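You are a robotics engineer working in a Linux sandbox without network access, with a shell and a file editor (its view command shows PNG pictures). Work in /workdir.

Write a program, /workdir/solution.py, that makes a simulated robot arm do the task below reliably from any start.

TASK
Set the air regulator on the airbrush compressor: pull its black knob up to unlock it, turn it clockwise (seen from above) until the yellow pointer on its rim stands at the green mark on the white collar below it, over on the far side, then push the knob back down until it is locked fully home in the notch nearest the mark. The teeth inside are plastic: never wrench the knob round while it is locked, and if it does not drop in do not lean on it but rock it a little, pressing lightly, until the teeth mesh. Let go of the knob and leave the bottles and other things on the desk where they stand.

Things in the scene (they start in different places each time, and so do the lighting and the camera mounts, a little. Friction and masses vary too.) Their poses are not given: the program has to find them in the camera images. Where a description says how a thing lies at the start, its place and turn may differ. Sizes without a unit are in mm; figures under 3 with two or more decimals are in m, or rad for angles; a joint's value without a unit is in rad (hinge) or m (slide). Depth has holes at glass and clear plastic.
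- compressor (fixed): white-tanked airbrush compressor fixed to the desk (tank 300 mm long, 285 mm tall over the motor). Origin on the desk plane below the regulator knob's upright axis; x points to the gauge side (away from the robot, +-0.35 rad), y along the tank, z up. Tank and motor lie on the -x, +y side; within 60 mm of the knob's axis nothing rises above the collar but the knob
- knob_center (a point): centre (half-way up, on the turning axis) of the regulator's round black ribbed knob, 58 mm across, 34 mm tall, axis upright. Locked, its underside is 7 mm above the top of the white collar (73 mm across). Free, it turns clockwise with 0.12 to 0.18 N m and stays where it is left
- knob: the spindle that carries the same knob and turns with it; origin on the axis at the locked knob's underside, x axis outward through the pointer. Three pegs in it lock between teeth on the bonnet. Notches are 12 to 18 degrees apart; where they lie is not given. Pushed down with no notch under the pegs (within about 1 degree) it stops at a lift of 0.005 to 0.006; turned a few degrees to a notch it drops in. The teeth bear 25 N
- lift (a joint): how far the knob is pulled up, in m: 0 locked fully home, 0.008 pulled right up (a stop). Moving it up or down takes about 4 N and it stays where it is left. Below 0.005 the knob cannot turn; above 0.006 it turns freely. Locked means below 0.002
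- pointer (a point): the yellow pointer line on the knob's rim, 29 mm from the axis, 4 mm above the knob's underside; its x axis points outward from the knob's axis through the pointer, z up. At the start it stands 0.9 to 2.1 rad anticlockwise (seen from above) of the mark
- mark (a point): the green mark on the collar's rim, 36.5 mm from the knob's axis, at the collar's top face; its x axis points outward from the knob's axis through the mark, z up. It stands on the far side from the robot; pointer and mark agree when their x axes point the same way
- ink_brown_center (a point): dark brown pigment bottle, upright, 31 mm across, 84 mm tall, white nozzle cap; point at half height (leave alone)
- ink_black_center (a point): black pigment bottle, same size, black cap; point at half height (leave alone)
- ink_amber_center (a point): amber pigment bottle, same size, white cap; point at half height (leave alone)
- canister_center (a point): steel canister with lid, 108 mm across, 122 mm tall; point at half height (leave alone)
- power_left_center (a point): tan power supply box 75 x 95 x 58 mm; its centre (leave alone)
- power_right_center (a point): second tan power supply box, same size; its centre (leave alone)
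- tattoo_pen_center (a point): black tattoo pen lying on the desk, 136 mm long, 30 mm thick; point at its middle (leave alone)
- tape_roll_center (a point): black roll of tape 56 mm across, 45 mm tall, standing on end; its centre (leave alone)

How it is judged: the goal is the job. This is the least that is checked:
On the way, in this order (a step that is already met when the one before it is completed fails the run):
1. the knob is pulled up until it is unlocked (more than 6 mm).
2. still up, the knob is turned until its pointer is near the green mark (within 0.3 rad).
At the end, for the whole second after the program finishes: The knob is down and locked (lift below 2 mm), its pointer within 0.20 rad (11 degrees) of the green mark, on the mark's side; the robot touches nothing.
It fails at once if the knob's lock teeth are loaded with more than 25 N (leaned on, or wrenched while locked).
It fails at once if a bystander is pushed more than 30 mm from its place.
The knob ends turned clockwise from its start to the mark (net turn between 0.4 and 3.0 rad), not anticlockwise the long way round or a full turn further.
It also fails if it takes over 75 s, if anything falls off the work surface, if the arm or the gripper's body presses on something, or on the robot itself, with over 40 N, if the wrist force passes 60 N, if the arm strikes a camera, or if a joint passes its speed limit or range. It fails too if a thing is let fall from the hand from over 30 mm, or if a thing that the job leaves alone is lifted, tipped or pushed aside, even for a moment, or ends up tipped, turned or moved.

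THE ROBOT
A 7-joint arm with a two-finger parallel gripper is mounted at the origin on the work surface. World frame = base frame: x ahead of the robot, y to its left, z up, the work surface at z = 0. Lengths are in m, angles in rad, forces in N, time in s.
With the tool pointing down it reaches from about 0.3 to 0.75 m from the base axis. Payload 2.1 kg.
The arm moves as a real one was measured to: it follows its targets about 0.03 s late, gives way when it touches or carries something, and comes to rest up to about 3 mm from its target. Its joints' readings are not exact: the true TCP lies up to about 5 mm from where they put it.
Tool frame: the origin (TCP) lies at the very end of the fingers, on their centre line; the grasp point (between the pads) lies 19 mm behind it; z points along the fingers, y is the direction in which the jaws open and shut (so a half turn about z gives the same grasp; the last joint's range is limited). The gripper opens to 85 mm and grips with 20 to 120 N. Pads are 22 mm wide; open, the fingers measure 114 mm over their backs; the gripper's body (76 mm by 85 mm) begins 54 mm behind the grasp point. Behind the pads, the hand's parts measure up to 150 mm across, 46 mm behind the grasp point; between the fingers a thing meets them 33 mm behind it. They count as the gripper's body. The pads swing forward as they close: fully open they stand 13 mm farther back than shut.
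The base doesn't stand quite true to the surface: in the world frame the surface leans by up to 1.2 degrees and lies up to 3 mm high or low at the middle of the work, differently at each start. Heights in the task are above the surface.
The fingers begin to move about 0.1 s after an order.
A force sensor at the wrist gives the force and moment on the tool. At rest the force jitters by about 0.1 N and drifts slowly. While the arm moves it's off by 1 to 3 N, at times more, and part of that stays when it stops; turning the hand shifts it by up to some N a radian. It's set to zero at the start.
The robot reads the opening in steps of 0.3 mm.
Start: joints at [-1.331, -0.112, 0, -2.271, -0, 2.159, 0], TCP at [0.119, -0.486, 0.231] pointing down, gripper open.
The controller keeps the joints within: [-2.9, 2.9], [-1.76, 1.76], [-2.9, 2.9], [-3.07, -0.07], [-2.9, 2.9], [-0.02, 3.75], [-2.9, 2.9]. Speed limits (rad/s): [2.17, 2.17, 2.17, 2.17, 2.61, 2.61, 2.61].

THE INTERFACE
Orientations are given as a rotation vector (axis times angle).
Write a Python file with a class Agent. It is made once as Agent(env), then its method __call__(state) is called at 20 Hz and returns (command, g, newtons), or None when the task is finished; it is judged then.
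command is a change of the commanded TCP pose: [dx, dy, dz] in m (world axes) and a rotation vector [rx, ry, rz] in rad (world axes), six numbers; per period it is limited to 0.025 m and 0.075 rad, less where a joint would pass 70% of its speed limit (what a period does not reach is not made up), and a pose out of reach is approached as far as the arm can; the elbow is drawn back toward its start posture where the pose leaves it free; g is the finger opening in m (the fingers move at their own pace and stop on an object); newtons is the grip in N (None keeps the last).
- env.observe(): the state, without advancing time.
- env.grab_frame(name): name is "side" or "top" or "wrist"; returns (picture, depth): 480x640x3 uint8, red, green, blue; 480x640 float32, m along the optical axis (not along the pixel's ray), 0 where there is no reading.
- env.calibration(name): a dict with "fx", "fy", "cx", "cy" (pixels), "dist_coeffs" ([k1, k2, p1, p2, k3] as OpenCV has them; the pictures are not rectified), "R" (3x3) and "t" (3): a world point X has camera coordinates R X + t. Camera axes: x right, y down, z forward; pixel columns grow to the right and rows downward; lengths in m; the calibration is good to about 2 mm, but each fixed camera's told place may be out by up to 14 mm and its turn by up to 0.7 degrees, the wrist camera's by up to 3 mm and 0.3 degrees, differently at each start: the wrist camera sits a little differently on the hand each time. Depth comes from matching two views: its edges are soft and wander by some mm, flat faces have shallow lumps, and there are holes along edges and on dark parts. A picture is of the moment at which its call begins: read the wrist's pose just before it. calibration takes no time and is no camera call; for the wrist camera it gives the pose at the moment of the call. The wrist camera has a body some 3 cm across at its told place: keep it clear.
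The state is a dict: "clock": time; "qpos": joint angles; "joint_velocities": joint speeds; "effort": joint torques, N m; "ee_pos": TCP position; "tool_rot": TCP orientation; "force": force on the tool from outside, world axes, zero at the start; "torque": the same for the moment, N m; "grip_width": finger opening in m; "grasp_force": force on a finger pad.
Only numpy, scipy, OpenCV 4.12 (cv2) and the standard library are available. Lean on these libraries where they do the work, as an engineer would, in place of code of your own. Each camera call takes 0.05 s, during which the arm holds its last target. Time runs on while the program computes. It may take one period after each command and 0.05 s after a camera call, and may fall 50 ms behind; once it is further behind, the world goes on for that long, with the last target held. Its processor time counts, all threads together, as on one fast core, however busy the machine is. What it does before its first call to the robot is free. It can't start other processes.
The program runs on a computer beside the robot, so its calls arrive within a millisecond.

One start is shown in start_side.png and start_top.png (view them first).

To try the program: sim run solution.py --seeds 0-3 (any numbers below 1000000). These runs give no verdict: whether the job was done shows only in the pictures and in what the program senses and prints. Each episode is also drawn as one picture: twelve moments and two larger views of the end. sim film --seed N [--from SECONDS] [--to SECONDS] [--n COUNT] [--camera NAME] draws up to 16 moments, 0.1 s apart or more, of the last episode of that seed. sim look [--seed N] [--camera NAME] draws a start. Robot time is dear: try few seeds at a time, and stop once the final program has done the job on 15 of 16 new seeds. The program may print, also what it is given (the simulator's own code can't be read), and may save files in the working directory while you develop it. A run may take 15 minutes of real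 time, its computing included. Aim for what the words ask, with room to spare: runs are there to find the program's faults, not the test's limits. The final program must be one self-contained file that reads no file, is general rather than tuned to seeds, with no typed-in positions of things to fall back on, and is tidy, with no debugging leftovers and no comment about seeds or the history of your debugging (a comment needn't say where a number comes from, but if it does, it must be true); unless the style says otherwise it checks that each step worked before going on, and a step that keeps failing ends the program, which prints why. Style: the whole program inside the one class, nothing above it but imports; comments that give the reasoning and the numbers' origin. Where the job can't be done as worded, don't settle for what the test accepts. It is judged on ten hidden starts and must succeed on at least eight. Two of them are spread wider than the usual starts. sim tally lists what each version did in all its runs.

View /workdir/start_side.png

View /workdir/start_top.png

```bash
cd /workdir; ls -la; sim --help; sim run --help; sim look --help; sim film --help; python3 -c "import numpy,scipy,cv2;print(numpy.__version__,scipy.__version__,cv2.__version__)"; nproc
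```

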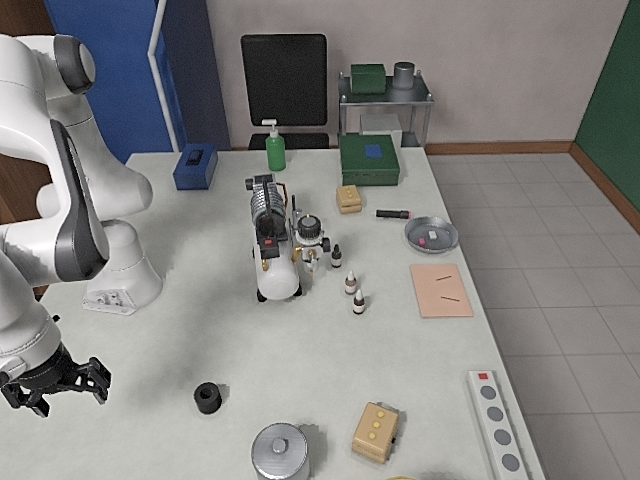

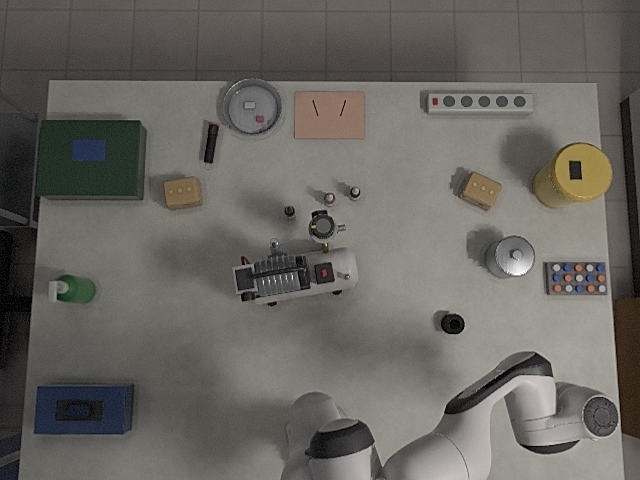

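```text
total 852
drwxr-xr-x  3 agent agent   4096 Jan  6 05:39 .
drwxr-xr-x 23 root  root    4096 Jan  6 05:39 ..
drwxr-xr-x  2 agent agent   4096 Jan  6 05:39 pics
-rw-r--r--  1 agent agent 433511 Jan  1  1970 start_side.png
-rw-r--r--  1 agent agent 424217 Jan  1  1970 start_top.png
usage: sim [-h] {run,look,film,tally} ...

positional arguments:
  {run,look,film,tally}

options:
  -h, --help            show this help message and exit
usage: sim run [-h] [--seeds SEEDS] [--film] program

positional arguments:
  program

options:
  -h, --help     show this help message and exit
  --seeds SEEDS
  --film
usage: sim look [-h] [--seed SEED] [--camera CAMERA]

options:
  -h, --help       show this help message and exit
  --seed SEED
  --camera CAMERA
usage: sim film [-h] [--seed SEED] [--from START] [--to STOP] [--n N]
                [--camera CAMERA]

options:
  -h, --help       show this help message and exit
  --seed SEED
  --from START
  --to STOP
  --n N
  --camera CAMERA
2.3.5 1.16.1 4.12.0
4
```

```bash
cd /workdir; mkdir -p dev data; cat > dev/cap0.py <<'E'
import numpy as np, pickle, time, os
class Agent:
    def __init__(s, env):
        s.env=env
    def __call__(s, st):
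        d={'st':st}
        for n in ('top','side','wrist'):
            d[n]=(s.env.calibration(n),)+tuple(s.env.grab_frame(n))
            print(n,d[n][0])
        print(st)
        k=len([f for f in os.listdir('data') if f.startswith('a')])
        pickle.dump(d,open('data/a%d.pkl'%k,'wb'))
        return None
E
sim run dev/cap0.py --seeds 0-1; ls data pics; sim look --seed 2 --camera top;  sim look --seed 3 --camera wrist
```

```text
seed 0: ran (1.45 s)
  peaks (forces smoothed over 0.04 s; joint_speed as a share of its limit): {'wrist_N': 0.07, 'joint_speed': 0.0}
  printed:
    top {'fx': 607.999628692514, 'fy': 607.999628692514, 'cx': 313.40500527626114, 'cy': 232.78555081906802, 'dist_coeffs': array([0.00596605, 0.        , 0.        , 0.        , 0.        ]), 'R': array([[-0.01299879, -0.99985543, -0.01096153],
           [-0.98573997,  0.01465309, -0.16763648],
           [ 0.16777287,  0.00862615, -0.98578794]]), 't': array([0.01636474, 0.54464849, 1.6240643 ])}
    side {'fx': 433.92073087590796, 'fy': 433.92073087590796, 'cx': 321.40556529494086, 'cy': 240.85230350384626, 'dist_coeffs': array([-0.01399729,  0.        ,  0.        ,  0.        ,  0.        ]), 'R': array([[ 9.99634546e-01,  2.70178662e-02,  8.99972088e-04],
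           [ 1.79982028e-02, -6.40337475e-01, -7.67882792e-01],
           [-2.01702687e-02,  7.67618364e-01, -6.40589734e-01]]), 't': array([-0.52187747,  0.11235361,  1.23464432])}
    wrist {'fx': 475.5887762706336, 'fy': 475.5887762706336, 'cx': 323.6630383832983, 'cy': 239.19990769195178, 'dist_coeffs': array([-0.09959313,  0.        ,  0.        ,  0.        ,  0.        ]), 'R': array([[ 9.71705228e-01,  2.36195064e-01, -9.17000961e-04],
           [ 2.25570747e-01, -9.26831472e-01,  3.00168720e-01],
           [ 7.00484649e-02, -2.91882364e-01, -9.53885684e-01]]), 't': array([-0.00573065, -0.51560723,  0.22905408])}
    {'clock': 0.0, 'qpos': array([-1.33100648e+00, -1.11916438e-01,  1.25628762e-05, -2.27274526e+00,
           -7.64339407e-05,  2.15955956e+00,  2.07238105e-05]), 'joint_velocities': array([-0.00074199, -0.00036739, -0.00061922, -0.00014524,  0.00025903,
            0.00087147,  0.00017636]), 'effort': array([ -0.11097989, -26.19475393,  -0.13419422,  23.37144754,
             0.5872863 ,   2.71686128,   0.14139823]), 'ee_pos': array([ 0.11857816, -0.4850279 ,  0.23062356]), 'tool_rot': array([-2.47065271e+00,  1.93929737e+00,  1.63093182e-03]), 'force': array([0., 0., 0.]), 'torque': array([-0.00190081, -0.00122952, -0.00285913]), 'grasp_force': 0.0, 'grip_width': 0.08553999999999999}
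seed 1: ran (1.45 s)
  peaks (forces smoothed over 0.04 s; joint_speed as a share of its limit): {'wrist_N': 0.06, 'joint_speed': 0.0}
  printed:
    top {'fx': 607.999628692514, 'fy': 607.999628692514, 'cx': 313.40500527626114, 'cy': 232.78555081906802, 'dist_coeffs': array([0.00596605, 0.        , 0.        , 0.        , 0.        ]), 'R': array([[-0.01978025, -0.9997615 , -0.00925715],
           [-0.98717565,  0.02099654, -0.15825102],
           [ 0.15840765,  0.00600819, -0.98735552]]), 't': array([0.04972861, 0.53133927, 1.6451303 ])}
    side {'fx': 433.92073087590796, 'fy': 433.92073087590796, 'cx': 321.40556529494086, 'cy': 240.85230350384626, 'dist_coeffs': array([-0.01399729,  0.        ,  0.        ,  0.        ,  0.        ]), 'R': array([[ 9.99148659e-01,  6.28784164e-04, -4.12499984e-02],
           [-3.04734266e-02, -6.62746810e-01, -7.48223253e-01],
           [-2.78087758e-02,  7.48843289e-01, -6.62163425e-01]]), 't': array([-0.52082678,  0.13573017,  1.23879679])}
    wrist {'fx': 475.5887762706336, 'fy': 475.5887762706336, 'cx': 323.6630383832983, 'cy': 239.19990769195178, 'dist_coeffs': array([-0.09959313,  0.        ,  0.        ,  0.        ,  0.        ]), 'R': array([[ 9.71704526e-01,  2.36197955e-01, -9.16803160e-04],
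           [ 2.25573538e-01, -9.26831197e-01,  3.00167472e-01],
           [ 7.00492213e-02, -2.91880897e-01, -9.53886077e-01]]), 't': array([-0.00573083, -0.51560559,  0.22904815])}
    {'clock': 0.0, 'qpos': array([-1.33099889e+00, -1.11906360e-01,  5.22247381e-06, -2.27275225e+00,
           -7.33469999e-05,  2.15958128e+00,  5.39518029e-06]), 'joint_velocities': array([-0.00062004,  0.00015684,  0.00079808,  0.00068296,  0.00037868,
            0.00051389,  0.00048956]), 'effort': array([  0.39127043, -26.34318206,   0.43291711,  23.36212292,
             0.63472706,   2.72020318,   0.13909909]), 'ee_pos': array([ 0.11857944, -0.48502974,  0.23061727]), 'tool_rot': array([-2.47066637e+00,  1.93928031e+00,  1.62187726e-03]), 'force': array([0., 0., 0.]), 'torque': array([ 0.00282141, -0.00645526,  0.00190986]), 'grasp_force': 0.0, 'grip_width': 0.08553999999999999}
2 run
data:
a0.pkl
a1.pkl

pics:
picture: /workdir/pics/look_1.png
picture: /workdir/pics/look_2.png
```

View /workdir/pics/look_1.png

View /workdir/pics/look_2.png

```bash
cd /workdir; cat > dev/common.py <<'E'
import numpy as np, cv2, pickle
from scipy.spatial.transform import Rotation as Rot
def cloud(c,depth):
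    K=np.array([[c['fx'],0,c['cx']],[0,c['fy'],c['cy']],[0,0,1]])
    u,v=np.meshgrid(np.arange(640.),np.arange(480.))
    n=cv2.undistortPoints(np.stack([u,v],-1).reshape(-1,1,2),K,np.array(c['dist_coeffs'])).reshape(480,640,2)
    P=np.dstack([n*depth[...,None],depth])
    return (P-c['t'])@c['R']
E
cat > dev/v0.py <<'E'
from common import *
rows=[]
for k in (0,1):
    d=pickle.load(open(f'../data/a{k}.pkl','rb'))
    st=d['st'];c=d['wrist'][0];R=Rot.from_rotvec(st['tool_rot']).as_matrix()
    print(R.T@(-c['R'].T@c['t']-st['ee_pos']), R.T@c['R'].T, R)
    row=[]
    for n in('top','side'):
        c,im,dp=d[n];P=cloud(c,dp)
        z=cv2.applyColorMap(np.clip(P[...,2]/0.3*255,0,255).astype('u1'),cv2.COLORMAP_TURBO);z[dp==0]=0
        for a in(im[...,::-1],z): row.append(cv2.resize(a[150:330,220:400],None,fx=2.5,fy=2.5,interpolation=cv2.INTER_NEAREST))
    rows.append(np.hstack(row))
cv2.imwrite('../pics/v.png',np.vstack(rows))
E
cd dev; python3 v0.py
```

View /workdir/pics/v.png

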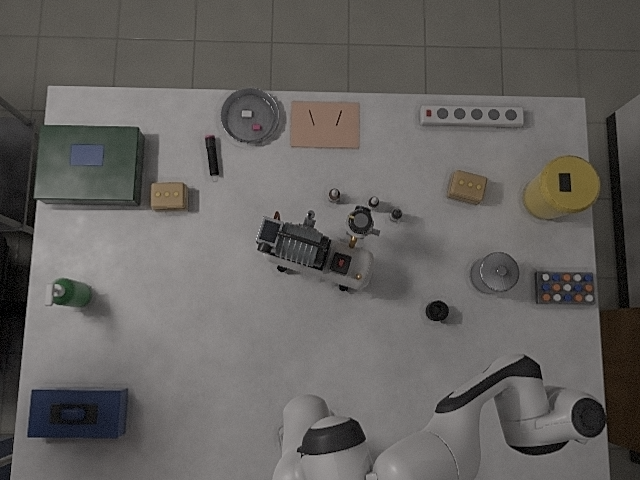

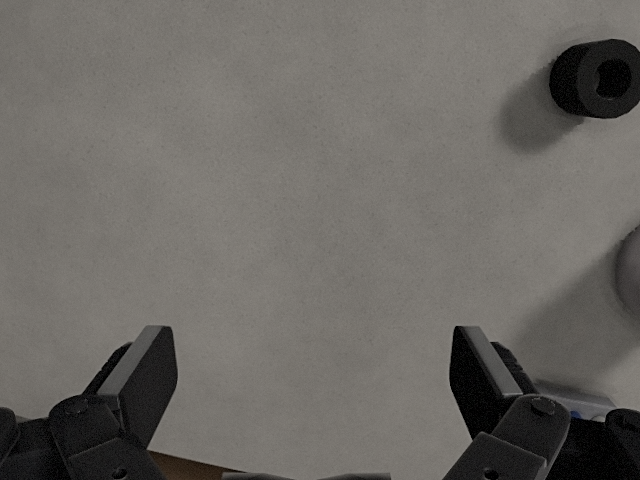

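```text
[-0.07640973 -0.00550672 -0.14253525] [[ 1.37686208e-03  9.53503798e-01  3.01377855e-01]
 [-9.99998691e-01  1.05657768e-03  1.22573522e-03]
 [ 8.50314072e-04 -3.01379148e-01  9.53504004e-01]] [[ 2.37531524e-01 -9.71379762e-01 -3.64573276e-04]
 [-9.71379001e-01 -2.37531795e-01  1.21751744e-03]
 [-1.26926955e-03  6.49400517e-05 -9.99999192e-01]]
[-0.07641039 -0.00550882 -0.14253517] [[ 1.38779879e-03  9.53505586e-01  3.01372147e-01]
 [-9.99998673e-01  1.06604889e-03  1.23207598e-03]
 [ 8.53513892e-04 -3.01373457e-01  9.53505800e-01]] [[ 2.37545043e-01 -9.71376458e-01 -3.60174846e-04]
 [-9.71375701e-01 -2.37545308e-01  1.21379118e-03]
 [-1.26460602e-03  6.15350150e-05 -9.99999198e-01]]
```

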